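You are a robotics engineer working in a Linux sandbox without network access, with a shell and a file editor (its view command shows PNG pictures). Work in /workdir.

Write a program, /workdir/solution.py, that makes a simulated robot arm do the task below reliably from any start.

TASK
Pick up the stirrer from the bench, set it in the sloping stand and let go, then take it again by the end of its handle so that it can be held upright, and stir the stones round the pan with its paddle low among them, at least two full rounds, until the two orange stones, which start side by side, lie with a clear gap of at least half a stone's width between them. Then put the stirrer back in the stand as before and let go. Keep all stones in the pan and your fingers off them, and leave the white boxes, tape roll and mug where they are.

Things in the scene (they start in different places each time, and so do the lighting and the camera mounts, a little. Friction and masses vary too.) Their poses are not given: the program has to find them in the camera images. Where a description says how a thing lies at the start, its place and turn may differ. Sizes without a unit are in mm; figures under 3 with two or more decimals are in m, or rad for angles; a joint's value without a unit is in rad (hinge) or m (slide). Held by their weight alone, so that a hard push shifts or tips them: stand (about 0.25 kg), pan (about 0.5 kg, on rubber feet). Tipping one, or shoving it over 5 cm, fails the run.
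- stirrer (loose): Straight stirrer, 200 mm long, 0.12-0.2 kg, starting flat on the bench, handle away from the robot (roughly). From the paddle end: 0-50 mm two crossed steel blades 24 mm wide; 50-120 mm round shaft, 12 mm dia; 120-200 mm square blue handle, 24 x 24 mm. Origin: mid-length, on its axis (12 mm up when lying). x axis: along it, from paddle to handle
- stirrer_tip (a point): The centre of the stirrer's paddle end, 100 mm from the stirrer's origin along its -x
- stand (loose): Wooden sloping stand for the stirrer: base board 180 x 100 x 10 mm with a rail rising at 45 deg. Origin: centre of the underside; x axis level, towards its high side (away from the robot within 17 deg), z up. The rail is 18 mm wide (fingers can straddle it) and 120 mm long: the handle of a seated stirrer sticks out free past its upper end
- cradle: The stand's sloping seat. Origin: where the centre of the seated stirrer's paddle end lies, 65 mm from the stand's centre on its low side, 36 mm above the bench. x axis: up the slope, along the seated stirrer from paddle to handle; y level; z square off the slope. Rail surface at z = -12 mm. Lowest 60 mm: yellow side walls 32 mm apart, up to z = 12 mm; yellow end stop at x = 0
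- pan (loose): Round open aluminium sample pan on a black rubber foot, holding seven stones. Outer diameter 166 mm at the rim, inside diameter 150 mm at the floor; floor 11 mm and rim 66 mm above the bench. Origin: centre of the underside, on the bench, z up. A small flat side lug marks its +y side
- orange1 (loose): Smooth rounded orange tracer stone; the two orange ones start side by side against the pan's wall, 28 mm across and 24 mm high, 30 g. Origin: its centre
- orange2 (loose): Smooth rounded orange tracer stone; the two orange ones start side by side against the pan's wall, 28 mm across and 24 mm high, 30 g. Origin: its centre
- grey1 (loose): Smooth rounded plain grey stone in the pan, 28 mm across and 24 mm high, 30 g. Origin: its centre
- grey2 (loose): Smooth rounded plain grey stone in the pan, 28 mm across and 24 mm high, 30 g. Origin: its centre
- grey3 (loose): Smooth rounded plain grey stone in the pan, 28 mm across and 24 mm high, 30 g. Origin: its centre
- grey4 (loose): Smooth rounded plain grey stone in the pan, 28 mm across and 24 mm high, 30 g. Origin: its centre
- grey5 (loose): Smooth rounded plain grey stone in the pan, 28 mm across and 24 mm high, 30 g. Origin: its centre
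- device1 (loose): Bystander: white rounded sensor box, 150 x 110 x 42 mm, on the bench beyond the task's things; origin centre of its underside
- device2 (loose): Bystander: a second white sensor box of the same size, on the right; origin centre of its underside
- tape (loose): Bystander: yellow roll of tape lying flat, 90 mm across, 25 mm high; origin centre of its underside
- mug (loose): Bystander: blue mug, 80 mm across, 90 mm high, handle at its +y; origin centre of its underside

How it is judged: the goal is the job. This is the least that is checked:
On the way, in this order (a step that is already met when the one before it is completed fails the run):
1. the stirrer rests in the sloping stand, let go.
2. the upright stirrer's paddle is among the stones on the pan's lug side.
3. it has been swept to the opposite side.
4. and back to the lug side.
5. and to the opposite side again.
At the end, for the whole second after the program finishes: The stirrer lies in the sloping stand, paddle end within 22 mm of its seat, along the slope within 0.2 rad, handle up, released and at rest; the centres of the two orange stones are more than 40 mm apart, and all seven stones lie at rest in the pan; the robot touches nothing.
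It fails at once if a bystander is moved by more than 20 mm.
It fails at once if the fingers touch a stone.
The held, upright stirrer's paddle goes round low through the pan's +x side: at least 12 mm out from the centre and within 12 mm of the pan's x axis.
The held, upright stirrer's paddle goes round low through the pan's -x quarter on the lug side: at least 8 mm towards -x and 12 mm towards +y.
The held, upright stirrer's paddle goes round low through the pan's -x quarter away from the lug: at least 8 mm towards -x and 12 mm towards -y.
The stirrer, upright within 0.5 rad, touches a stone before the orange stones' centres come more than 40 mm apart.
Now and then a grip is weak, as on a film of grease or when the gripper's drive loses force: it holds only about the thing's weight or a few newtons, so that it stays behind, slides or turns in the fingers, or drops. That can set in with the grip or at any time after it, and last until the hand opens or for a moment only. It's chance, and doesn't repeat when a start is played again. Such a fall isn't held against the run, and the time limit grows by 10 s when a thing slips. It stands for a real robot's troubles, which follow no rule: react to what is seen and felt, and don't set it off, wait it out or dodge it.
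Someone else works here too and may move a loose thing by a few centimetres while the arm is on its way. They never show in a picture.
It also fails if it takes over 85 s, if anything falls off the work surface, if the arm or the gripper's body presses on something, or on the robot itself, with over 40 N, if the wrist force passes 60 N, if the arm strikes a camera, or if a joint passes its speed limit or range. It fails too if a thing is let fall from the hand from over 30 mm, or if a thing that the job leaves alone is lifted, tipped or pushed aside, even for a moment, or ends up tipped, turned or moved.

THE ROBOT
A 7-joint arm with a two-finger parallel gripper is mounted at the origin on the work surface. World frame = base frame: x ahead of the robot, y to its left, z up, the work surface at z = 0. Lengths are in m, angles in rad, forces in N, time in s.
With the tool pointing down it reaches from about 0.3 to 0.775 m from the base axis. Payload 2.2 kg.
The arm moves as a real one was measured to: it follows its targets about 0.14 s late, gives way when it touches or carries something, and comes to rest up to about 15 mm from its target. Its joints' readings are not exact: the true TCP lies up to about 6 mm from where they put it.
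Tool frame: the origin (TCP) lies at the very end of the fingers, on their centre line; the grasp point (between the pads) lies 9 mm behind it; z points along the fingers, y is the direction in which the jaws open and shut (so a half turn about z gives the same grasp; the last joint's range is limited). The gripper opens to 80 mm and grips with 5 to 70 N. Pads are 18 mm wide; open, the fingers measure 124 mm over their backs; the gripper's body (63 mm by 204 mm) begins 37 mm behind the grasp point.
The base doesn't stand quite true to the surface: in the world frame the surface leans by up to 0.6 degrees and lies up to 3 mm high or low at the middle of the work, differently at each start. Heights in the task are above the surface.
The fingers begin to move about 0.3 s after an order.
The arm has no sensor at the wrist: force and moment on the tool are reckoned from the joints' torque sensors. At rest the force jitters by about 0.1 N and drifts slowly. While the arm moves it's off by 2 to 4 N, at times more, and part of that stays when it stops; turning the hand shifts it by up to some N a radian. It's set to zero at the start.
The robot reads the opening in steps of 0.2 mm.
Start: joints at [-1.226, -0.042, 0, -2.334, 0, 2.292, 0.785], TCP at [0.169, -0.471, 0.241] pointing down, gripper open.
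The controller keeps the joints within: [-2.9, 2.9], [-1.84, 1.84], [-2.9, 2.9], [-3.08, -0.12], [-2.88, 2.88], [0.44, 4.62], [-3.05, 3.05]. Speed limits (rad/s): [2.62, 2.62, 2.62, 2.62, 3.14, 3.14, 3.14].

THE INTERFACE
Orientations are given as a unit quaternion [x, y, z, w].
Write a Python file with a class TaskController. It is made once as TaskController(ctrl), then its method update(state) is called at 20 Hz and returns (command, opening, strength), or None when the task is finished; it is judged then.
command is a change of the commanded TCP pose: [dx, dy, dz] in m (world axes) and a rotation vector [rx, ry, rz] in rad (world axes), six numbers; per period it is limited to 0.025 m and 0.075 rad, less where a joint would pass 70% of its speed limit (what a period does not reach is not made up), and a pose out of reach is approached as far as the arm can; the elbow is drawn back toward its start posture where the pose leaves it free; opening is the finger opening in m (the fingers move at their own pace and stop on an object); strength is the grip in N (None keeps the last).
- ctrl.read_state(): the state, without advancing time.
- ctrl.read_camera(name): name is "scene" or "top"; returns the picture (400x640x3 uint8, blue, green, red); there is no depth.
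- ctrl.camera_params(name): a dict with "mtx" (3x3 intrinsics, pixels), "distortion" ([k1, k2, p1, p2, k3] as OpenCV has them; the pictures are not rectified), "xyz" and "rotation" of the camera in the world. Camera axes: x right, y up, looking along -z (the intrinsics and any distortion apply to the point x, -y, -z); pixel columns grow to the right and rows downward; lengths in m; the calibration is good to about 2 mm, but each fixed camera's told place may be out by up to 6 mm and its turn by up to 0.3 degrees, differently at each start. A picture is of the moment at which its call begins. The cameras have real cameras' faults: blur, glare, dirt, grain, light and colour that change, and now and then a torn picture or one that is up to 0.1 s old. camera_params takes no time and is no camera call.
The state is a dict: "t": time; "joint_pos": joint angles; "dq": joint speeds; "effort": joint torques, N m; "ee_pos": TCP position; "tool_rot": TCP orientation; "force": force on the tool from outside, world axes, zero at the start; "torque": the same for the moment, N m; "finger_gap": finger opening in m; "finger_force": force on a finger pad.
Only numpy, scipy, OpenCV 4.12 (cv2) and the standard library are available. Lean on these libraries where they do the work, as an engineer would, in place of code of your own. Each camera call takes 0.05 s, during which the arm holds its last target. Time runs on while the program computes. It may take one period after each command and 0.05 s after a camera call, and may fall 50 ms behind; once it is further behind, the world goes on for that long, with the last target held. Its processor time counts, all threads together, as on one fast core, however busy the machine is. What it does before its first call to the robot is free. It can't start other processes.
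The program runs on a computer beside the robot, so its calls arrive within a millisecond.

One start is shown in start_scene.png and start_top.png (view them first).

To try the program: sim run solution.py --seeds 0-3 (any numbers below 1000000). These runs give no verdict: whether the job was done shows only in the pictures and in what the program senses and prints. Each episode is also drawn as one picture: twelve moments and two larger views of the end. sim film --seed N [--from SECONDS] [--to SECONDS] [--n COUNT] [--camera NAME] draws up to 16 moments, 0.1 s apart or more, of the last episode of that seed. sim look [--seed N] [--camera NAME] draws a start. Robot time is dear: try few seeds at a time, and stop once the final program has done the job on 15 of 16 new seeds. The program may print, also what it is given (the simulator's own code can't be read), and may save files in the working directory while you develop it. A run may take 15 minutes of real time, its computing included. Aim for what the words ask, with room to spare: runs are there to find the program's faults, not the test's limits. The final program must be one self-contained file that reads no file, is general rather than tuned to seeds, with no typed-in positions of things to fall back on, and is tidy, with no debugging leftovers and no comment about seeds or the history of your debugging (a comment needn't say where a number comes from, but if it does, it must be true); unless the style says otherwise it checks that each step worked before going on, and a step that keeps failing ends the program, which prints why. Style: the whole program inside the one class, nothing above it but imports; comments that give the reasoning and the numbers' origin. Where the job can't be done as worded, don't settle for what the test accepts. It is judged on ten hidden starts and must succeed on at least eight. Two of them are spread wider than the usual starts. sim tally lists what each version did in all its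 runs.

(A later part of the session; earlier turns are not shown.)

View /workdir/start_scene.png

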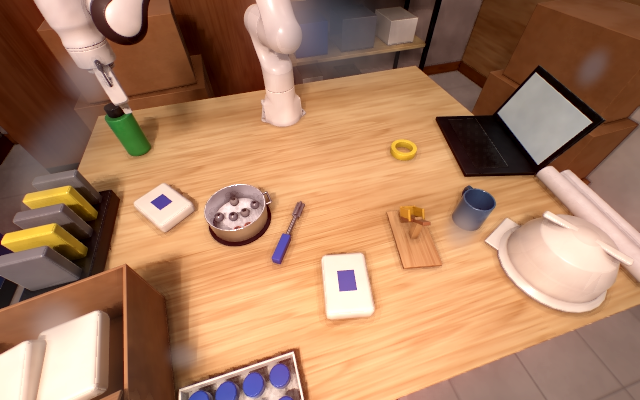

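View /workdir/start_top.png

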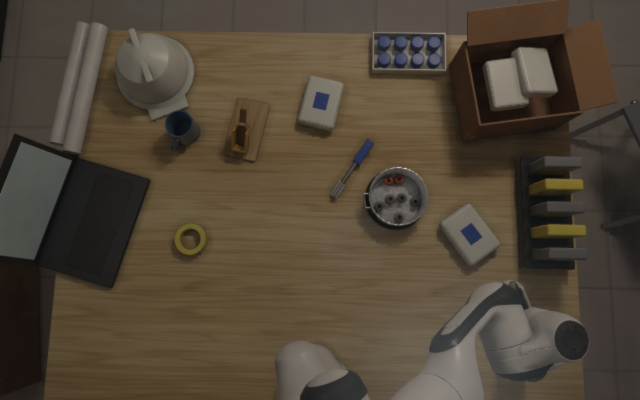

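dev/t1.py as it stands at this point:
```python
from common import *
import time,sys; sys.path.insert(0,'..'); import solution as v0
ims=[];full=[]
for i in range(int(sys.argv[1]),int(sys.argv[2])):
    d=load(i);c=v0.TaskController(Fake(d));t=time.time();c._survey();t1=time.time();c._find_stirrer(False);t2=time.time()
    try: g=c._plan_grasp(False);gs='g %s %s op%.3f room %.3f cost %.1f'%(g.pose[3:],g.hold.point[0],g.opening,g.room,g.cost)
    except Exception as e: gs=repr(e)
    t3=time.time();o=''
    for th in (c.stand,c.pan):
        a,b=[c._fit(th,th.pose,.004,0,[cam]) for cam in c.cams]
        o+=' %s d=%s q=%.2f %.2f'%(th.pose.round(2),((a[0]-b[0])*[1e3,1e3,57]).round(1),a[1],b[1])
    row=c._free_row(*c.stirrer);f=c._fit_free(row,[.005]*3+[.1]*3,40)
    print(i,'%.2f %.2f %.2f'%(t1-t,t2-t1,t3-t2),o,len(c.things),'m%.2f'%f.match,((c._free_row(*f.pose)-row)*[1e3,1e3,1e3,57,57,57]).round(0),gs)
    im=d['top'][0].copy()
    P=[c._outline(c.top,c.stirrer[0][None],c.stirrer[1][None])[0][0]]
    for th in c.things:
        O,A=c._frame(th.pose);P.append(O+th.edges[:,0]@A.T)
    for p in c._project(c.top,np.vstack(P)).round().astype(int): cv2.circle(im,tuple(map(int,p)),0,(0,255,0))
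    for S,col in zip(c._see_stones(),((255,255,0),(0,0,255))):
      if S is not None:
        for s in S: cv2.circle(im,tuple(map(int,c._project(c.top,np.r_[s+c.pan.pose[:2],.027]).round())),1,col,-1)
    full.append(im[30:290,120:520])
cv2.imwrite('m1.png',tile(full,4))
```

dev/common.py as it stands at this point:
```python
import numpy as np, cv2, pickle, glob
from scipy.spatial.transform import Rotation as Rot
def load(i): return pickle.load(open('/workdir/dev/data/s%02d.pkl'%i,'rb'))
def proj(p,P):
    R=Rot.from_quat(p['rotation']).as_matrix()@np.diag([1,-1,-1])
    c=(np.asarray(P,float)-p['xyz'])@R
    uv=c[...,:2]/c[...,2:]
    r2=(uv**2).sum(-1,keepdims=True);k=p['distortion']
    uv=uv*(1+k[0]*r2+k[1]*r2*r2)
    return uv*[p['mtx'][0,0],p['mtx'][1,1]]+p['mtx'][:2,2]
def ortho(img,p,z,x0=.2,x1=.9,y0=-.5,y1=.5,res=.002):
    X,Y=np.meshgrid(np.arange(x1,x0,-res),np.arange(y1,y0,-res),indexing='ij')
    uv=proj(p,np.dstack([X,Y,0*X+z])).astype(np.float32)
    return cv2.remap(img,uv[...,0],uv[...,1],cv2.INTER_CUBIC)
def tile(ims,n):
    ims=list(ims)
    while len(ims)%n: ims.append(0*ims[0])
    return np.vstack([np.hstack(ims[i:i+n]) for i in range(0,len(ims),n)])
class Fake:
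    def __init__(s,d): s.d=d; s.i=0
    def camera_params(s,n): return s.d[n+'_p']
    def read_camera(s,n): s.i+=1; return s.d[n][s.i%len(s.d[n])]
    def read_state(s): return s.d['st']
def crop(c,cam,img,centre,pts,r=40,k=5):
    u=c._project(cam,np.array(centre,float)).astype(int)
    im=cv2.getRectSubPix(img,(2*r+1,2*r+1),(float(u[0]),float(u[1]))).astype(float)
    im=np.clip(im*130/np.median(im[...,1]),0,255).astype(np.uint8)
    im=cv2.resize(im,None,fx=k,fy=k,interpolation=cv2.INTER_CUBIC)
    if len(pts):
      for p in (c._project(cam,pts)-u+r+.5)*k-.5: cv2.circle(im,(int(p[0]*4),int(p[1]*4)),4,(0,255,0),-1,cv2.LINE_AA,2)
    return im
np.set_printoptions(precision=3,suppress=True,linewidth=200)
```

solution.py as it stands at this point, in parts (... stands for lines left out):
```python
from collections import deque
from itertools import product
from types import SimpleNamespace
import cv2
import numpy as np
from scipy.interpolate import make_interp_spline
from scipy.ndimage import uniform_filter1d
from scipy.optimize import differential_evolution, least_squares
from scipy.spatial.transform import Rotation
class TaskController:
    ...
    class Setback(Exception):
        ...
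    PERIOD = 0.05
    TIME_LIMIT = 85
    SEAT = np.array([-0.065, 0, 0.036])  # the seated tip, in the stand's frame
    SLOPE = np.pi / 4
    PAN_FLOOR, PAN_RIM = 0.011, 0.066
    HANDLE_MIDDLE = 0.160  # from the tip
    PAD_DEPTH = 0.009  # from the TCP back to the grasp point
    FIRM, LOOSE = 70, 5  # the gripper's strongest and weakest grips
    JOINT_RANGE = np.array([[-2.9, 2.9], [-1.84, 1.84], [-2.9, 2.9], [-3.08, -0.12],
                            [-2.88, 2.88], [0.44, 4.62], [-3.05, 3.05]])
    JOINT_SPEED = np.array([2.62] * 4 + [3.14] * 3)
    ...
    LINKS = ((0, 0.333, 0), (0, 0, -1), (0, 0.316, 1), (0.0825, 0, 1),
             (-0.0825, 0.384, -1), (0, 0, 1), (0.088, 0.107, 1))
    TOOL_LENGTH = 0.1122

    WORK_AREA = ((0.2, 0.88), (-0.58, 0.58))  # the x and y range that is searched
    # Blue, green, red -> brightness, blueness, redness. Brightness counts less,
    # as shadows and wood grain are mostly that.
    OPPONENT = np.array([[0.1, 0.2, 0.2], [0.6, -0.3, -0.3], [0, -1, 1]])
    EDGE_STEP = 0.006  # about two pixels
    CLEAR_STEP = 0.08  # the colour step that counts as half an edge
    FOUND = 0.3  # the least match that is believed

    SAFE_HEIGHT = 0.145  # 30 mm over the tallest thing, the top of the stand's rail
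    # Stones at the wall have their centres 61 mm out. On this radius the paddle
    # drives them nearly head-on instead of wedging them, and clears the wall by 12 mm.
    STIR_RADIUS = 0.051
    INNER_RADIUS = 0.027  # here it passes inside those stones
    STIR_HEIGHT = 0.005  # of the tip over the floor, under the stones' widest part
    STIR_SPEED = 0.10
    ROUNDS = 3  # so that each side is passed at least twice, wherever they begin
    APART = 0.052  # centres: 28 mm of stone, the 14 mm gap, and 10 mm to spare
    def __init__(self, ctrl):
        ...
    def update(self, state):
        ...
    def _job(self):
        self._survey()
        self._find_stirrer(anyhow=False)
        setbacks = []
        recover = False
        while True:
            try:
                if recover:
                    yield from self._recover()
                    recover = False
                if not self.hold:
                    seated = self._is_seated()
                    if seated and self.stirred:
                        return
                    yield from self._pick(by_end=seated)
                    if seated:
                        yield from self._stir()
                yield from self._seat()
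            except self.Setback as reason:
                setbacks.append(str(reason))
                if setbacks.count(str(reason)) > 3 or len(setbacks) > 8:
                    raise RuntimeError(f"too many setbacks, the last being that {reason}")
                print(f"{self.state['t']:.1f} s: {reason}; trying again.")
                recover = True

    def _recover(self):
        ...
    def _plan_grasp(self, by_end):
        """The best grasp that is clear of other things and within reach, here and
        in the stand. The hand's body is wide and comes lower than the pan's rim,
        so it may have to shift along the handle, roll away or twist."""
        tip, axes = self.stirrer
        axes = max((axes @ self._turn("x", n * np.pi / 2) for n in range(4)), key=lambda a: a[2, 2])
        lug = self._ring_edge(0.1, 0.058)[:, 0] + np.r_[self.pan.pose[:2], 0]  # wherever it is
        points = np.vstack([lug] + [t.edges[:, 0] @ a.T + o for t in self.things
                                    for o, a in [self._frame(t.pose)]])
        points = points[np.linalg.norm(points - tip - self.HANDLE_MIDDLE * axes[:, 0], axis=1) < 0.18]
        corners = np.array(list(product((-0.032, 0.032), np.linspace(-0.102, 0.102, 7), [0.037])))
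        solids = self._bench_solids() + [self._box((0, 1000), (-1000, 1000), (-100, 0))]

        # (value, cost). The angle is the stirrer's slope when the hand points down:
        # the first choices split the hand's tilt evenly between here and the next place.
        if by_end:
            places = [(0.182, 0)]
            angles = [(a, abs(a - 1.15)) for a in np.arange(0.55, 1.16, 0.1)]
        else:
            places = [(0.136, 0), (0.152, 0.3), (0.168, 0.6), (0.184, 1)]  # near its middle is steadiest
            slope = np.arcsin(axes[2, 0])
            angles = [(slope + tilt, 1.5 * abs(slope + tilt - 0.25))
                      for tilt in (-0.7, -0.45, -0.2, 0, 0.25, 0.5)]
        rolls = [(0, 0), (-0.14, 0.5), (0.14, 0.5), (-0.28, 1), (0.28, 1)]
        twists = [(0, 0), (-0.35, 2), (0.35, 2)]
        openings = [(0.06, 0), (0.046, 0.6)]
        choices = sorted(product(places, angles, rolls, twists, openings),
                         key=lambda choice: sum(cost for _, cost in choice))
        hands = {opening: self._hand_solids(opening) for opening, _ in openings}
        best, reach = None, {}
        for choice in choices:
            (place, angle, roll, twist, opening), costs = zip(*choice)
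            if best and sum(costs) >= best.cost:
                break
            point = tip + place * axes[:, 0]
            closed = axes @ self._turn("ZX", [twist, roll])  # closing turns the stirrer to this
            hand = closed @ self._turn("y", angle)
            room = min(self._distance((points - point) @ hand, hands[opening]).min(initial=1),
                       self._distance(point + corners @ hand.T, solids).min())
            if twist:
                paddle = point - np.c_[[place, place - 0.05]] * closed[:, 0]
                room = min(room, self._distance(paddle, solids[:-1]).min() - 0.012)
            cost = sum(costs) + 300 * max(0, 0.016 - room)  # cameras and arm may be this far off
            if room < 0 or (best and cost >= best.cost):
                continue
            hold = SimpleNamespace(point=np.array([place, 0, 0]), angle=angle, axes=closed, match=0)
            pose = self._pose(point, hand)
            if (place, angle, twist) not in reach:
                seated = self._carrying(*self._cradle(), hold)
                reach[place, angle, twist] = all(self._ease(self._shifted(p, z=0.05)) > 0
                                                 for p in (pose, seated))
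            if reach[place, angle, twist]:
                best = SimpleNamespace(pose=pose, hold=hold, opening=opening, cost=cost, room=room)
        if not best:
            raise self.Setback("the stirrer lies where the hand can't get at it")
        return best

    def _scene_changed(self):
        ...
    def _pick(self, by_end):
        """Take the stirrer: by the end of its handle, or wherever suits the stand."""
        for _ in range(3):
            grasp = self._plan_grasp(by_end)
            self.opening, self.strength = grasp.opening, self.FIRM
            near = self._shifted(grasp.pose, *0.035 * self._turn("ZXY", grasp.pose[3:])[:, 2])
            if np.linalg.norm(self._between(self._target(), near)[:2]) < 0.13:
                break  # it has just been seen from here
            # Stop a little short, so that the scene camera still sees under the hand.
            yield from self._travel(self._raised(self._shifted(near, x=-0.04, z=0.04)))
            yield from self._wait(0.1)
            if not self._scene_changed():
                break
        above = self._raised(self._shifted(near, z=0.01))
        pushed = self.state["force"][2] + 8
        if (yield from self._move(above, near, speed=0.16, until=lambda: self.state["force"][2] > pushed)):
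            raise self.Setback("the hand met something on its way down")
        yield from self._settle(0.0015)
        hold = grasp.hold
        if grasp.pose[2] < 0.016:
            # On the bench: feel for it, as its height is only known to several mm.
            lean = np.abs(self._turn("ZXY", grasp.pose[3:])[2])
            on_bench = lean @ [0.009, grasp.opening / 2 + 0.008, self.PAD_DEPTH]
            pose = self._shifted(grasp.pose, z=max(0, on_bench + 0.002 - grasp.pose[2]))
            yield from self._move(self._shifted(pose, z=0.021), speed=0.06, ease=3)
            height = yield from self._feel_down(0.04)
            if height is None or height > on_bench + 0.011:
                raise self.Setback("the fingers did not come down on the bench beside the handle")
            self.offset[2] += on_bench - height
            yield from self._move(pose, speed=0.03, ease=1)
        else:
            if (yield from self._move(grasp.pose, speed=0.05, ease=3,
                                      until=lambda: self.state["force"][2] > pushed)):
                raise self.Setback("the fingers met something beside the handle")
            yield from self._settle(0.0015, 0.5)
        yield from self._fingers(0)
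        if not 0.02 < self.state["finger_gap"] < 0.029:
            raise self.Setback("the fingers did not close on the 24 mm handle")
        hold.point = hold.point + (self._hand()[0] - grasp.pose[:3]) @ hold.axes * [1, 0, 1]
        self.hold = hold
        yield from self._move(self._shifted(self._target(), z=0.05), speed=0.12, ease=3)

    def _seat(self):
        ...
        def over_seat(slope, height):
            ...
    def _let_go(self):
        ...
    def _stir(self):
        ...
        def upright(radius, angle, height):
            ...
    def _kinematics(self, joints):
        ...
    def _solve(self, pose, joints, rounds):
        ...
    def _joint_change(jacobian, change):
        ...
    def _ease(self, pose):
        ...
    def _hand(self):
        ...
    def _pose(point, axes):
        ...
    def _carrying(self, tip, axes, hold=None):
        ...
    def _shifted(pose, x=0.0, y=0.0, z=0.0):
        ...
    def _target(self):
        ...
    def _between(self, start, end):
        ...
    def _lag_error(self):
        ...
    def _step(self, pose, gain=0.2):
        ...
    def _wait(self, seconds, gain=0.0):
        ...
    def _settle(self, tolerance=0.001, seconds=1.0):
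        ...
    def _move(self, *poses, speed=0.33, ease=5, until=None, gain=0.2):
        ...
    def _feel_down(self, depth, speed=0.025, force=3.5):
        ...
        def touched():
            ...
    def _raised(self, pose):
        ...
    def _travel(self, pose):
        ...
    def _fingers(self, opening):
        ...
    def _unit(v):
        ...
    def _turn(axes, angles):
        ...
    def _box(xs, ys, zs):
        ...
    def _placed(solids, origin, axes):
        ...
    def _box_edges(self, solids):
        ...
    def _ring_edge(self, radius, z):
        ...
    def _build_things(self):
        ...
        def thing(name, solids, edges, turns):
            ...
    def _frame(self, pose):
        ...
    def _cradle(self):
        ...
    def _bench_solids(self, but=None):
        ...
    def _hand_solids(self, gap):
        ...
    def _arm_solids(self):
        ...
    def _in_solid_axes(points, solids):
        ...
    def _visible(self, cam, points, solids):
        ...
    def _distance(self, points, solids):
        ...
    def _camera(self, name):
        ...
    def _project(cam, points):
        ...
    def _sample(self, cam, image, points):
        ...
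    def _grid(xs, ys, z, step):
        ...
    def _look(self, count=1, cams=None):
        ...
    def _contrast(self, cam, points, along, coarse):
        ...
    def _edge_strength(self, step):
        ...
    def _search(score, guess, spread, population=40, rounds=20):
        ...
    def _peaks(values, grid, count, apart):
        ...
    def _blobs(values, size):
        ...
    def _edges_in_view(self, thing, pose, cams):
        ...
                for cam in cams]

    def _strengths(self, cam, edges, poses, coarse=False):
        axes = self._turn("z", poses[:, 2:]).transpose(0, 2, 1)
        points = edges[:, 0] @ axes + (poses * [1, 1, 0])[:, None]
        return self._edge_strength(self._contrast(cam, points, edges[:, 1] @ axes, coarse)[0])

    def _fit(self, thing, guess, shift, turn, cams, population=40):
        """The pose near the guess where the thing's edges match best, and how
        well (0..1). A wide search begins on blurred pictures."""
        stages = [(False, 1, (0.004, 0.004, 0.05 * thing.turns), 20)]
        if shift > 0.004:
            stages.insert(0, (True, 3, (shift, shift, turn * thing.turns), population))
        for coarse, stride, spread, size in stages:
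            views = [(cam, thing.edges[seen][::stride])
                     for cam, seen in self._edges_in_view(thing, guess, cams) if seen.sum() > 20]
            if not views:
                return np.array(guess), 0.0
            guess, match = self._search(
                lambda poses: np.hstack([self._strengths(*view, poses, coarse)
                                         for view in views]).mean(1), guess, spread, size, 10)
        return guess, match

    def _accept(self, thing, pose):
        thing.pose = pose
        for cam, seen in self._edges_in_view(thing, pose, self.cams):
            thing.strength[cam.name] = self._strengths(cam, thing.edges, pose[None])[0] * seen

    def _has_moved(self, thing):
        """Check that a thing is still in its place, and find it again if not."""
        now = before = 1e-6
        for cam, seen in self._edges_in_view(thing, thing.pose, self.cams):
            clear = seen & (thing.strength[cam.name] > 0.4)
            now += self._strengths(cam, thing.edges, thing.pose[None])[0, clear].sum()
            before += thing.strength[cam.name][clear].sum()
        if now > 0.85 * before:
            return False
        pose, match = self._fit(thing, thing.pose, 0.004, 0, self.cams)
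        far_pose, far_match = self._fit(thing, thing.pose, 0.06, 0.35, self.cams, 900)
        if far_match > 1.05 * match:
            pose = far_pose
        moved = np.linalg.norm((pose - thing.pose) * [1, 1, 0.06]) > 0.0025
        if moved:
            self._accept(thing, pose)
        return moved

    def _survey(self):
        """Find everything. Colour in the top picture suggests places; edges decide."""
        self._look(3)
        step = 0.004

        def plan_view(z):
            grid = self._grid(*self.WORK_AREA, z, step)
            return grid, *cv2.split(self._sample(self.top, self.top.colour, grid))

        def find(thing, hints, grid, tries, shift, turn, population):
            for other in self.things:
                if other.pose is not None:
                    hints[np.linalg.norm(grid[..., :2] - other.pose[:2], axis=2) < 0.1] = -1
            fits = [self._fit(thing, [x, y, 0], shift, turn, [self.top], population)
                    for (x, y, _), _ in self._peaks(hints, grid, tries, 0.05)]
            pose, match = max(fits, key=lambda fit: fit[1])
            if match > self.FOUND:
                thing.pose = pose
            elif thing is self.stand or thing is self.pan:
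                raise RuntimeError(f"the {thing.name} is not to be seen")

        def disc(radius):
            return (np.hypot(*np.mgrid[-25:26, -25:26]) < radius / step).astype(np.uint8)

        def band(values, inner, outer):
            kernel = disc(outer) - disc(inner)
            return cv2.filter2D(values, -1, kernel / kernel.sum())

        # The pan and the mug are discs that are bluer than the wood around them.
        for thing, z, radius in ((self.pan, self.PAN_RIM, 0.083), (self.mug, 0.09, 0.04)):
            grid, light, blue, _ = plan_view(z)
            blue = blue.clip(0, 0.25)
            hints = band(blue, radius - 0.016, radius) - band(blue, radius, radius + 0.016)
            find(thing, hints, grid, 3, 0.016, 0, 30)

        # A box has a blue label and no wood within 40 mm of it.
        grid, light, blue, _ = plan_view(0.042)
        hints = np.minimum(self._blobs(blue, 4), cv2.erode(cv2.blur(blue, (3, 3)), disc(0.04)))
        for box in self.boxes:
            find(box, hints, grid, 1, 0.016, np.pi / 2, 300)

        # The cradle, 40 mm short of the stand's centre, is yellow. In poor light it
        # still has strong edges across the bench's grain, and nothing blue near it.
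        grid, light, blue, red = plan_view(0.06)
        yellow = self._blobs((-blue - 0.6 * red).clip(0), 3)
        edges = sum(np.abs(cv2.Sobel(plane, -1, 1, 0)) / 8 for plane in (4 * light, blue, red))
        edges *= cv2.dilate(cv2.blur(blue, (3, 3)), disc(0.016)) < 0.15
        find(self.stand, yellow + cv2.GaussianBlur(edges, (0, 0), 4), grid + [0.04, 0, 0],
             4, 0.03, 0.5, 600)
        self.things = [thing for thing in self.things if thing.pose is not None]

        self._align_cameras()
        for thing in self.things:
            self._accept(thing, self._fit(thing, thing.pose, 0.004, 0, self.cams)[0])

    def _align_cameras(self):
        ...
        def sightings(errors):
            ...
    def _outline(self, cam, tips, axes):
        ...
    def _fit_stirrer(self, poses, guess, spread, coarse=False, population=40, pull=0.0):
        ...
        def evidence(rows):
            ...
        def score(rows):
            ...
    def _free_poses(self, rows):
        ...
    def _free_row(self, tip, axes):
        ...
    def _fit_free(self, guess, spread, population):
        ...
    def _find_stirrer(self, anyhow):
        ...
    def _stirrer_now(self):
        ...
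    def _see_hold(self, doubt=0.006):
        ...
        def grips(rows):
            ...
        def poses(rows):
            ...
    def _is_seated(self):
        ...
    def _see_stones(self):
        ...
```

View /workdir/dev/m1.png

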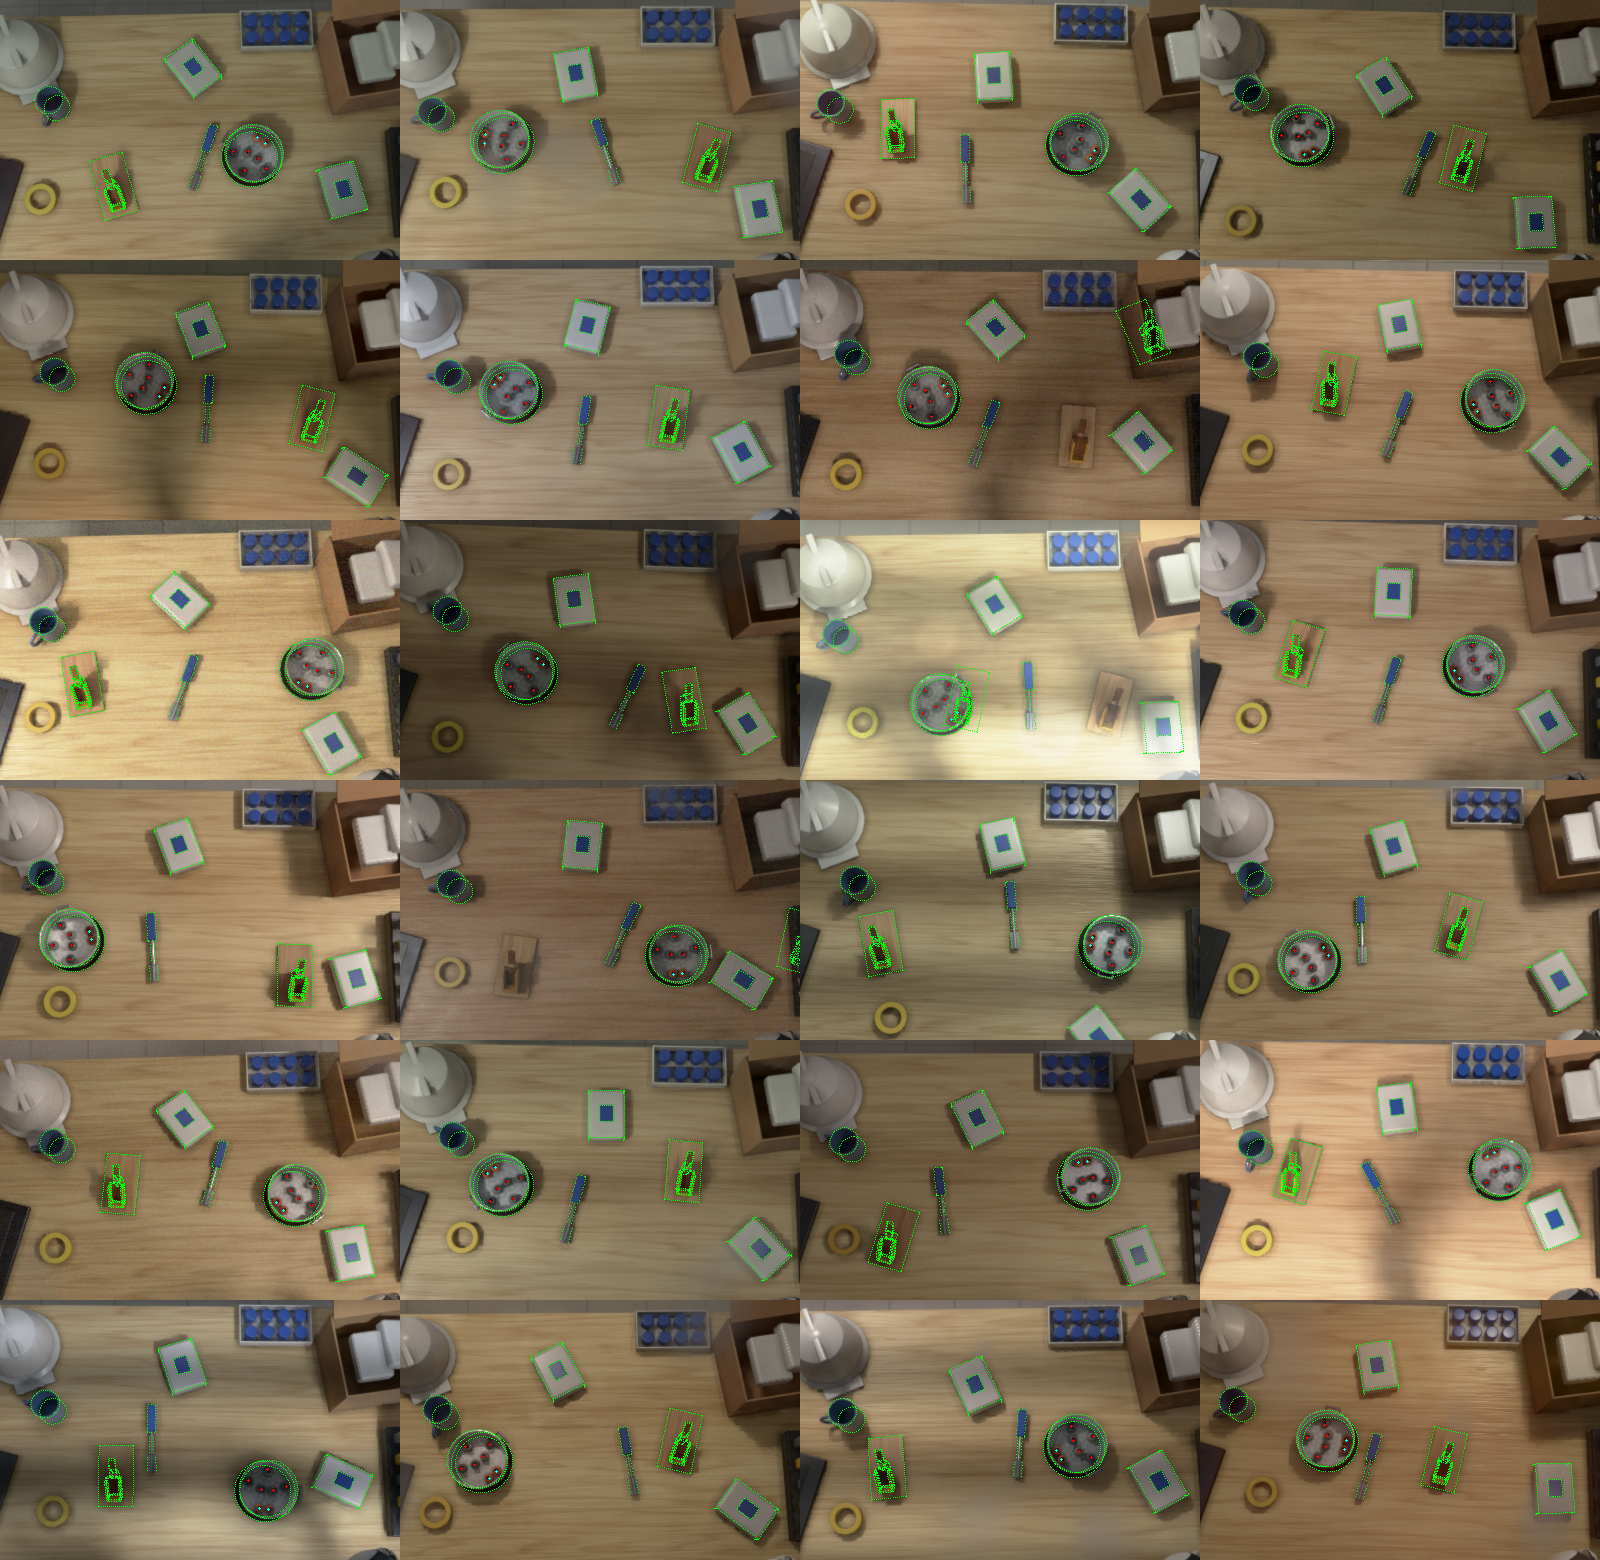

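```bash
cd /workdir/dev; cat > ed.py <<'E'
P='/workdir/solution.py'
def rep(a,b):
    s=open(P).read(); assert s.count(a)==1,(s.count(a),a); open(P,'w').write(s.replace(a,b))
def method(name,new):
    import re
    s=open(P).read(); a=s.index('    def %s('%name)
    m=re.search(r'\n    (def |@|# ---)',s[a:]); b=a+m.start()+1 if m else len(s)
    open(P,'w').write(s[:a]+(new.strip('\n')+('\n\n' if m else '\n') if new else '')+s[b:])
E
python3 - <<'E'
from ed import *
method('_fit','''
    def _fit(self, thing, guess, shift, turn, cams, population=40):
        """The pose near the guess where the thing's edges match best, the match
        (0..1), and by how much that beats the match 8 mm away, which is next to
        nothing in clutter. A wide search begins on blurred pictures."""
        def match(poses):
            return np.hstack([self._strengths(*view, poses, coarse) for view in views]).mean(1)

        stages = [(False, 1, (0.004, 0.004, 0.08 * thing.turns), 24)]
        if shift > 0.004:
            stages.insert(0, (True, 3, (shift, shift, turn * thing.turns), population))
        for coarse, stride, spread, size in stages:
            views = [(cam, thing.edges[seen][::stride])
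                     for cam, seen in self._edges_in_view(thing, guess, cams) if seen.sum() > 20]
            if not views:
                return np.array(guess), 0.0, 0.0
            guess, best = self._search(match, guess, spread, size, 12)
        around = guess + self._turn("z", np.c_[0:8] * np.pi / 4) @ [0.008, 0, 0]
        return guess, best, best - np.sort(match(around))[-3:].mean()
''')
rep('pose, match = self._fit(thing, thing.pose, 0.004','pose, match, _ = self._fit(thing, thing.pose, 0.004')
rep('far_pose, far_match = self._fit(','far_pose, far_match, sharpness = self._fit(')
rep('if far_match > 1.05 * match:','if far_match > 1.05 * match and sharpness > self.SHARP:')
rep('axis=2) < 0.1] = -1','axis=2) < 0.115] = -1')
rep('''            pose, match = max(fits, key=lambda fit: fit[1])
            if match > self.FOUND:
                thing.pose = pose
''','''            merits = [sharpness + self._fit(thing, pose, 0.02, 0.04, [self.scene], 60)[2]
                      for pose, _, sharpness in fits]
            if max(merits) / 2 > self.SHARP:
                thing.pose = fits[np.argmax(merits)][0]
''')
rep('''        find(self.stand, yellow + cv2.GaussianBlur(edges, (0, 0), 4), grid + [0.04, 0, 0],
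             4, 0.03, 0.5, 600)
''','''        grid = grid + [0.04, 0, 0]
        in_reach = np.linalg.norm(grid[..., :2], axis=2) < 0.775
        find(self.stand, (yellow + cv2.GaussianBlur(edges, (0, 0), 4)) * in_reach, grid,
             7, 0.03, 0.5, 600)
''')
rep('    FOUND = 0.3  # the least match that is believed\n','    FOUND = 0.3  # the least match of the stirrer that is believed\n    SHARP = 0.04  # the least by which a fit of another thing must beat its surroundings\n')
rep('find(thing, hints, grid, 3, 0.016, 0, 30)','find(thing, hints, grid, 2, 0.016, 0, 30)')
rep('''            room = min(self._distance((points - point) @ hand, hands[opening]).min(initial=1),
                       self._distance(point + corners @ hand.T, solids).min())
''','''            # The grasp point's height when the lowest corner of a finger meets the bench.
            landed = np.abs(hand[2]) @ [0.009, opening / 2 + 0.006, self.PAD_DEPTH]
            lowest = np.r_[point[:2], landed] if on_bench else point
            room = min(self._distance((points - lowest) @ hand, hands[opening]).min(initial=1),
                       self._distance(lowest + corners @ hand.T, solids).min())
''')
rep('''        best, reach = None, {}
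''','''        on_bench = (tip + self.HANDLE_MIDDLE * axes[:, 0])[2] < 0.019
        best, reach = None, {}
''')
rep("pose = self._pose(point, hand)\n            if (place","pose = self._pose(np.r_[point[:2], max(point[2], landed + 0.0015)], hand)\n            if (place")
rep("opening=opening, cost=cost, room=room)","opening=opening, cost=cost, room=room,\n                                       point=point, landed=landed if on_bench else None)")
rep('''        if grasp.pose[2] < 0.016:
''','''        if grasp.landed:
''')
rep('''            lean = np.abs(self._turn("ZXY", grasp.pose[3:])[2])
            on_bench = lean @ [0.009, grasp.opening / 2 + 0.008, self.PAD_DEPTH]
            pose = self._shifted(grasp.pose, z=max(0, on_bench + 0.002 - grasp.pose[2]))
            yield from self._move(self._shifted(pose, z=0.021)''','''            yield from self._move(self._shifted(grasp.pose, z=0.02)''')
rep("height > on_bench + 0.011","height > grasp.landed + 0.011")
rep("+= on_bench - height","+= grasp.landed - height")
rep("self._move(pose, speed=0.03, ease=1)","self._move(grasp.pose, speed=0.03, ease=1)")
rep("- grasp.pose[:3]) @ hold.axes","- grasp.point) @ hold.axes")
rep("        self._survey()\n","        self.targets.extend([self._pose(*self._hand())] * self.targets.maxlen)\n        self._survey()\n")
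E
cat > wrap.py <<'E'

import pickle, time, sys, traceback
np.set_printoptions(precision=3,suppress=True,linewidth=200)
Base=TaskController
class Rec:
    def __init__(s,c,o): s.c=c; s.o=o
    def camera_params(s,n): return s.c.camera_params(n)
    def read_state(s): return s.c.read_state()
    def read_camera(s,n):
        im=s.c.read_camera(n); s.o.raw[n]=im; return im
class TaskController(Base):
    def __init__(s,c):
        s.raw={};s.log=[];s.looks=[];s.txt=[]
        Base.__init__(s,Rec(c,s))
        s.id='%05d'%(abs(c.camera_params('top')['xyz'][0])*1e8%1e5)
    def p(s,*a): s.txt.append('%.1f '%s.state['t']+' '.join(str(x) for x in a))
    def where(s):
        g=s.job;n=[]
        while g is not None and hasattr(g,'gi_code'): n.append(g.gi_code.co_name[1:]); g=g.gi_yieldfrom
        return '/'.join(n[1:-1])
    def save(s): pickle.dump(dict(log=s.log,txt=s.txt),open('/workdir/dev/runs/%s.pkl'%s.id,'wb'))
    def snap(s,tag):
        d=dict(tag=tag,st=s.state,raw=dict(s.raw),cams=[(k.eye,k.axes) for k in s.cams],poses=[(t.name,t.pose,dict(t.strength)) for t in s.things],stirrer=s._stirrer_now(),offset=s.offset.copy(),hold=s.hold and dict(vars(s.hold)),params={n:s.ctrl.camera_params(n) for n in('top','scene')})
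        pickle.dump(d,open('/workdir/dev/runs/%s.looks'%s.id,'ab' if s.looks else 'wb'));s.looks.append(1)
    def inject(s,r,w): return r
    def update(s,st):
        if not s.log: print('ID',s.id); s.f=open('/workdir/dev/runs/%s.log'%s.id,'wb')
        try: r=Base.update(s,st)
        except Exception: print(traceback.format_exc()); r=None
        w=s.where();r=r and s.inject(r,w)
        if r is None: s.p('END'); s._look(); s._see_stones(); print('END %.1f'%s.state['t'],s.txt[-1])
        s.log=[1];pickle.dump((st,s.targets[-1],r,w,s.txt,s._stirrer_now()),s.f);s.f.flush();s.txt=[]
        return r
    def _see_hold(s,*a,**k):
        try: r=Base._see_hold(s,*a,**k)
        finally: s.snap('hold')
        s.p('hold drift',(r[0]*1e3).round(1),r[1:],'pt',(s.hold.point*1e3).round(1),'ang %.3f'%s.hold.angle,'fits',s.fits,'off',(s.offset*1e3).round(1));return r
    def _look(s,*a,**k): s.fits=[]; return Base._look(s,*a,**k)
    def _fit_stirrer(s,*a,**k):
        r=Base._fit_stirrer(s,*a,**k);s.fits.append('%.2f/%d'%r[1:3]);return r
    def _has_moved(s,t):
        o=t.pose.copy();r=Base._has_moved(s,t)
        if r: s.p('MOVED',t.name,((t.pose-o)*[1e3,1e3,57]).round(1));s.snap('moved')
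        return r
    def _plan_grasp(s,*a,**k):
        s.snap('plan');g=Base._plan_grasp(s,*a,**k);s.p('grasp',g.pose,g.hold.point[0],'ang %.2f'%g.hold.angle,g.opening,'cost %.1f'%g.cost,s.fits);return g
    def _feel_down(s,*a,**k):
        r=yield from Base._feel_down(s,*a,**k);s.p('felt',r and round(r,4),s.hold and s._stirrer_now()[0]);return r
    def _is_seated(s):
        r=Base._is_seated(s);(t,a),(o,c)=s.stirrer,s._cradle()
        s.p('seated',r,((t-o)@c*1e3).round(1),Rotation.from_matrix(c.T@a).as_rotvec(),s.fits);return r
    def _see_stones(s,*a):
        r=Base._see_stones(s,*a);s.snap('stones');s.p('orange',None if r[0] is None else ((r[0]*1e3).round().tolist(),round(1e3*np.linalg.norm(r[0][0]-r[0][1]))));return r
E
mkdir -p runs; cat >> common.py <<'E'
import json
def stream(f):
    o=[]
    with open(f,'rb') as h:
        while 1:
            try:o.append(pickle.load(h))
            except Exception:return o
def rid(seed): return json.load(open('/workdir/dev/runs/ids.json'))[str(seed)]
def log(seed): return stream('/workdir/dev/runs/%s.log'%rid(seed))
def looks(seed): return stream('/workdir/dev/runs/%s.looks'%rid(seed))
def restore(d):
    import sys;sys.path.insert(0,'/workdir');import solution
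    from types import SimpleNamespace
    c=solution.TaskController(Fake(dict(st=d['st'],**{n:[d['raw'][n]] for n in d['raw']},**{n+'_p':d['params'][n] for n in d['raw']})))
    for k,(e,a) in zip(c.cams,d['cams']): k.eye,k.axes=e,a
    for t,(n,p,s) in zip(c.things,d['poses']): t.pose=p.copy();t.strength=dict(s)
    c.things=[t for t in c.things if t.pose is not None]
    c.stirrer=d['stirrer'];c.offset=d['offset'].copy();c.hold=d['hold'] and SimpleNamespace(**d['hold']);c.state=d['st'];c._look()
    return c
E
cat > go.py <<'E'
from common import *
import subprocess,sys,re,os
extra=open('/workdir/dev/'+sys.argv[3]).read() if len(sys.argv)>3 else ''
open('/workdir/dev/trial.py','w').write(open('/workdir/solution.py').read()+open('/workdir/dev/wrap.py').read()+extra)
o=subprocess.run(['sim','run','dev/trial.py','--seeds',sys.argv[1]],cwd='/workdir',capture_output=True,text=True);o=o.stdout+o.stderr
f='/workdir/dev/runs/ids.json';ids=json.load(open(f)) if os.path.exists(f) else {}
for l in o.splitlines():
    m=re.match(r'seed (\d+):',l)
    if m: seed=m[1]
    m=re.search(r'ID (\d+)',l)
    if m:
        ids[seed]=m[1];json.dump(ids,open(f,'w'))
        for e in log(seed):
            for t in e[4]:
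                if sys.argv[2]=='v' or 'MOVED' in t or 'INJ' in t: print('      ',t.replace("'",''))
    elif 'printed' not in l: print(l.replace('(forces smoothed over 0.04 s; joint_speed as a share of its limit)',''))
E
cat > show.py <<'E'
from common import *
import sys
ims=[];t0,t1=map(float,sys.argv[2:4]) if len(sys.argv)>2 else (0,999)
for d in looks(sys.argv[1]):
    if not t0<=d['st']['t']<=t1: continue
    c=restore(d)
    for cam in c.cams:
        P=[np.zeros((0,3))];S=d['stirrer']
        if S is not None:
            p=c._outline(cam,S[0][None],S[1][None])[0][0];P.append(p[c._visible(cam,p,c._arm_solids()+c._bench_solids())])
        for th in (c.stand,c.pan):
            O,A=c._frame(th.pose);P.append((O+th.edges[c._edges_in_view(th,th.pose,[cam])[0][1],0]@A.T)[::3])
        ce=np.r_[c.pan.pose[:2],.03] if d['tag']=='stones' or S is None else S[0]+.09*S[1][:,0]
        im=crop(c,cam,d['raw'][cam.name],ce,np.vstack(P),54,3);cv2.putText(im,'%s %.1f'%(d['tag'],d['st']['t']),(4,14),0,.5,(0,255,255));ims.append(im)
cv2.imwrite('m0.png',tile(ims[:30],6))
E
cat > tr.py <<'E'
from common import *
import sys
np.set_printoptions(precision=1)
for st,tg,r,w,_,S in log(sys.argv[1])[::int(sys.argv[4])]:
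    if float(sys.argv[2])<=st['t']<=float(sys.argv[3]):
        R=Rot.from_quat(st['tool_rot']).as_matrix()*[1,-1,-1]
        print('%.2f'%st['t'],w,tg[:3]*1e3,(st['ee_pos']+.009*R[:,2]-tg[:3])*1e3,(Rot.from_matrix(R)*Rot.from_euler('ZXY',tg[3:]).inv()).as_rotvec()*57,'F',st['force'],'%.1f %.0f'%(st['finger_gap']*1e3,st['finger_force']))
E
export OMP_NUM_THREADS=1; python3 t1.py 0 24 | cut -c1-75,150-; time python3 go.py 0-1 v
```

```text
0 0.88 0.15 0.16  [0.46 0.23 0.26] d=[ 0.2  0.  -0.2] q=0.53 0.58 [ 0.54 -0] g [-0.341 -0.28   0.25 ] 0.184 op0.046 room 0.006 cost 5.7
1 0.85 0.14 0.00  [ 0.53 -0.35 -0.29] d=[ 0.1  0.2 -0.7] q=0.52 0.60 [0.58  [0.318 0.    0.25 ] 0.136 op0.060 room 0.039 cost 0.0
2 0.87 0.14 0.00  [0.59 0.3  0.05] d=[-0.6  0.1 -0.5] q=0.56 0.67 [ 0.56 -0] g [0.06 0.   0.25] 0.136 op0.060 room 0.039 cost 0.0
3 0.89 0.15 0.03  [ 0.54 -0.22 -0.24] d=[-0.2 -0.  -0.4] q=0.53 0.60 [0.59 ] g [-0.383 -0.28   0.25 ] 0.168 op0.060 room 0.016 cost 1.7
4 0.88 0.15 0.01  [ 0.54 -0.35 -0.24] d=[-0.1 -0.   0.1] q=0.49 0.62 [0.64 ] g [-0.047  0.28   0.25 ] 0.136 op0.060 room 0.016 cost 1.0
5 0.89 0.15 0.00  [ 0.53 -0.23 -0.16] d=[-0.   0.2 -1.1] q=0.50 0.60 [0.6  ] g [-0.169  0.     0.25 ] 0.136 op0.060 room 0.018 cost 0.0
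6 0.95 0.16 0.01  [ 0.49 -0.26 -0.07] d=[ 0.1  0.  -0.1] q=0.53 0.58 [0.59  [-0.332  0.28   0.25 ] 0.136 op0.060 room 0.017 cost 1.0
7 0.92 0.15 0.00  [ 0.63  0.19 -0.16] d=[ 0.2 -0.2  1.6] q=0.51 0.66 [ 0.59 1.] g [-0.32  0.    0.25] 0.136 op0.060 room 0.039 cost 0.0
8 0.91 0.15 0.00  [0.53 0.32 0.16] d=[ 1.4  0.  -0.2] q=0.51 0.64 [ 0.55 -0] g [-0.359  0.     0.25 ] 0.136 op0.060 room 0.039 cost 0.0
9 0.94 0.15 0.00  [ 0.48 -0.29  0.17] d=[0.  0.  0.1] q=0.56 0.59 [0.54 0.1 [-0.434  0.     0.25 ] 0.136 op0.060 room 0.025 cost 0.0
10 1.01 0.16 0.00  [ 0.45 -0.33 -0.28] d=[ 4.6 -2.2  0.2] q=0.35 0.67 [0.46.] g [0.037 0.    0.25 ] 0.136 op0.060 room 0.039 cost 0.0
11 0.95 0.15 0.00  [ 0.58  0.26 -0.27] d=[ 0.1 -0.   0.1] q=0.51 0.62 [ 0.5  3.] g [-0.282  0.     0.25 ] 0.136 op0.060 room 0.035 cost 0.0
12 0.93 0.15 0.00  [ 0.43 -0.31 -0.04] d=[-0.1  0.  -0.2] q=0.54 0.57 [0.52.] g [0.079 0.    0.25 ] 0.136 op0.060 room 0.025 cost 0.0
13 0.88 0.14 0.01  [ 0.45  0.22 -0.15] d=[ 1.8 -0.2  0.2] q=0.45 0.57 [ 0.4 -3.] g [-0.426 -0.28   0.25 ] 0.136 op0.060 room 0.018 cost 1.0
14 0.83 0.14 0.00  [0.49 0.32 0.21] d=[-0.3 -0.1 -0.8] q=0.51 0.62 [ 0.49 -.] g [0.099 0.    0.25 ] 0.136 op0.060 room 0.039 cost 0.0
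15 0.87 0.15 0.00  [ 0.56 -0.19 -0.25] d=[-0.4  0.9  2.8] q=0.52 0.60 [0.45.] g [0.059 0.    0.25 ] 0.152 op0.060 room 0.028 cost 0.3
16 0.87 0.15 0.00  [ 0.59  0.22 -0.11] d=[-0.3  0.2 -0.6] q=0.49 0.58 [ 0.5.] g [-0.299  0.14   0.25 ] 0.136 op0.060 room 0.016 cost 0.6
17 0.86 0.15 0.00  [ 0.61 -0.25 -0.08] d=[-0.  -0.  -0.4] q=0.51 0.58 [0.56.] g [-0.228  0.     0.25 ] 0.136 op0.060 room 0.014 cost 0.5
18 0.84 0.14 0.00  [ 0.42  0.27 -0.27] d=[-0.  -0.1  0.1] q=0.52 0.56 [ 0.6.] g [0.128 0.    0.25 ] 0.136 op0.060 room 0.039 cost 0.0
19 0.83 0.15 0.00  [ 0.59  0.3  -0.25] d=[-0.2  0.   0.3] q=0.49 0.68 [ 0.6.] g [0.511 0.    0.25 ] 0.136 op0.060 room 0.039 cost 0.0
20 0.88 0.15 0.00  [0.47 0.2  0.01] d=[-0.2  0.1  0.1] q=0.50 0.73 [ 0.42 -g [0.015 0.    0.25 ] 0.136 op0.060 room 0.039 cost 0.0
21 0.90 0.16 0.00  [ 0.59 -0.28 -0.25] d=[-0.1 -0.3  1. ] q=0.50 0.58 [0.54.] g [0.148 0.    0.25 ] 0.136 op0.060 room 0.025 cost 0.0
22 0.91 0.16 0.04  [0.5  0.32 0.09] d=[0.7 0.3 0.3] q=0.53 0.65 [ 0.56 -0.2g [-0.092 -0.28   0.25 ] 0.136 op0.060 room 0.011 cost 2.5
23 0.94 0.15 0.17  [ 0.51 -0.16 -0.22] d=[0.2 0.1 1.3] q=0.51 0.60 [0.56 0.-0.243  0.28   0.25 ] 0.184 op0.046 room 0.007 cost 5.4
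seed 0: ran (52.65 s, 2.05 s of it while the program computed)
  peaks : {'wrist_N': 8.41, 'joint_speed': 0.51}
       0.3 seated False [-75.9 229.4  42. ] [0.236 0.761 0.57 ] [0.64/77, 0.56/77, 0.23/76, 0.22/57]
       0.3 grasp [ 0.582 -0.042  0.012  0.315  0.     0.25 ] 0.136 ang 0.25 0.06 cost 0.0 [0.64/77, 0.56/77, 0.23/76, 0.22/57]
       7.6 felt 0.015 None
       11.9 hold drift [-3.8  0.7 -1.2] (False,) pt [134.5   0.   -2.3] ang 0.254 fits [0.44/29, 0.37/62, 0.44/32] off [ 0.  0. -4.]
       12.8 hold drift [-1.  -0.6 -0.4] (False,) pt [133.3   0.   -2.7] ang 0.249 fits [0.48/30] off [-3.8  0.7 -5.2]
       15.1 felt 0.1284 [ 0.47  -0.328  0.036]
       17.3 seated True [ 1.3 -3.7 -1. ] [-0.004  0.044  0.01 ] [0.55/64, 0.63/41]
       17.3 seated True [ 1.3 -3.7 -1. ] [-0.004  0.044  0.01 ] [0.55/64, 0.63/41]
       17.3 grasp [ 0.598 -0.368  0.159 -0.282 -0.01   0.309] 0.182 ang 1.05 0.06 cost 0.1 [0.55/64, 0.63/41]
       23.0 orange ([[22.0, 50.0], [-4.0, 52.0]], 26)
       26.5 hold drift [0.8 1.5 4. ] (False,) pt [184.    0.    5.8] ang 1.049 fits [0.40/35, 0.40/58, 0.37/41] off [-4.9  0.  -5.6]
       28.6 felt 0.1943 [0.552 0.273 0.01 ]
       42.0 hold drift [-1.1  1.5  1.3] (False,) pt [182.4   0.    8. ] ang 1.059 fits [0.40/39, 0.40/59, 0.40/41] off [-4.9  0.  -5.6]
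       42.0 orange None
       45.5 hold drift [0. 0. 0.] (False,) pt [182.4   0.    8. ] ang 1.059 fits [0.30/5, 0.38/63, 0.18/8] off [-4.9  0.  -5.6]
       48.8 felt 0.1642 [ 0.473 -0.329  0.029]
       51.1 seated True [-3.  -0.   0.5] [ 0.076  0.038 -0.008] [0.37/65, 0.64/26]
       51.1 seated True [-3.  -0.   0.5] [ 0.076  0.038 -0.008] [0.37/65, 0.64/26]
       51.1 END
       51.4 orange ([[24.0, -60.0], [-42.0, 40.0]], 120)
    END 51.4 51.4 orange ([[24.0, -60.0], [-42.0, 40.0]], 120)
seed 1: ran (50.03 s, 1.88 s of it while the program computed)
  peaks : {'wrist_N': 8.49, 'joint_speed': 0.45}
       0.3 seated False [ -23.8 -216.2  -10.2] [-0.239  0.76  -0.577] [0.66/75, 0.60/75, 0.31/79, 0.24/73]
       0.3 grasp [ 0.619 -0.063  0.02  -0.343 -0.28   0.25 ] 0.184 ang 0.25 0.046 cost 5.7 [0.66/75, 0.60/75, 0.31/79, 0.24/73]
       8.0 felt 0.0202 None
       12.1 hold drift [ 0.9  0.4 -1.6] (False,) pt [182.2   0.    4.3] ang 0.262 fits [0.46/33] off [ 0.   0.  -1.7]
       15.5 felt 0.1625 [0.402 0.21  0.03 ]
       17.5 MOVED stand [ 2.5  2.7 -0.5]
       17.5 seated True [-0.1  5.1  3.5] [ 0.154  0.062 -0.015] [0.51/69, 0.52/48]
       17.5 seated True [-0.1  5.1  3.5] [ 0.154  0.062 -0.015] [0.51/69, 0.52/48]
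       17.5 grasp [0.529 0.251 0.159 0.352 0.122 0.42 ] 0.182 ang 1.15 0.06 cost 0.0 [0.51/69, 0.52/48]
       23.2 orange ([[36.0, -40.0], [50.0, -16.0]], 28)
       25.9 hold drift [-0.4  4.6 -0.3] (False,) pt [181.3   0.   -1.4] ang 1.151 fits [0.55/30] off [ 0.9  0.4 -3.3]
       28.0 felt 0.1904 [ 0.506 -0.188  0.009]
       40.7 hold drift [-0.1  2.6  0.1] (False,) pt [182.   0.  -2.] ang 1.153 fits [0.59/29] off [ 0.9  0.4 -3.3]
       40.7 orange None
       43.4 hold drift [0. 0. 0.] (False,) pt [182.   0.  -2.] ang 1.153 fits [0.64/8] off [ 0.9  0.4 -3.3]
       46.2 felt 0.162 [0.4   0.214 0.035]
       48.5 seated True [-9.9  5.6  1.6] [-0.158  0.042  0.019] [0.35/69, 0.50/29]
       48.5 seated True [-9.9  5.6  1.6] [-0.158  0.042  0.019] [0.35/69, 0.50/29]
       48.5 END
       48.7 orange ([[54.0, -36.0], [36.0, -54.0]], 25)
    END 48.7 48.7 orange ([[54.0, -36.0], [36.0, -54.0]], 25)
seed 0 drawn, picture: /workdir/pics/film_27_0.png
seed 1 drawn, picture: /workdir/pics/film_27_1.png
2 run

real	1m9.113s
user	0m0.353s
sys	0m0.027s
```

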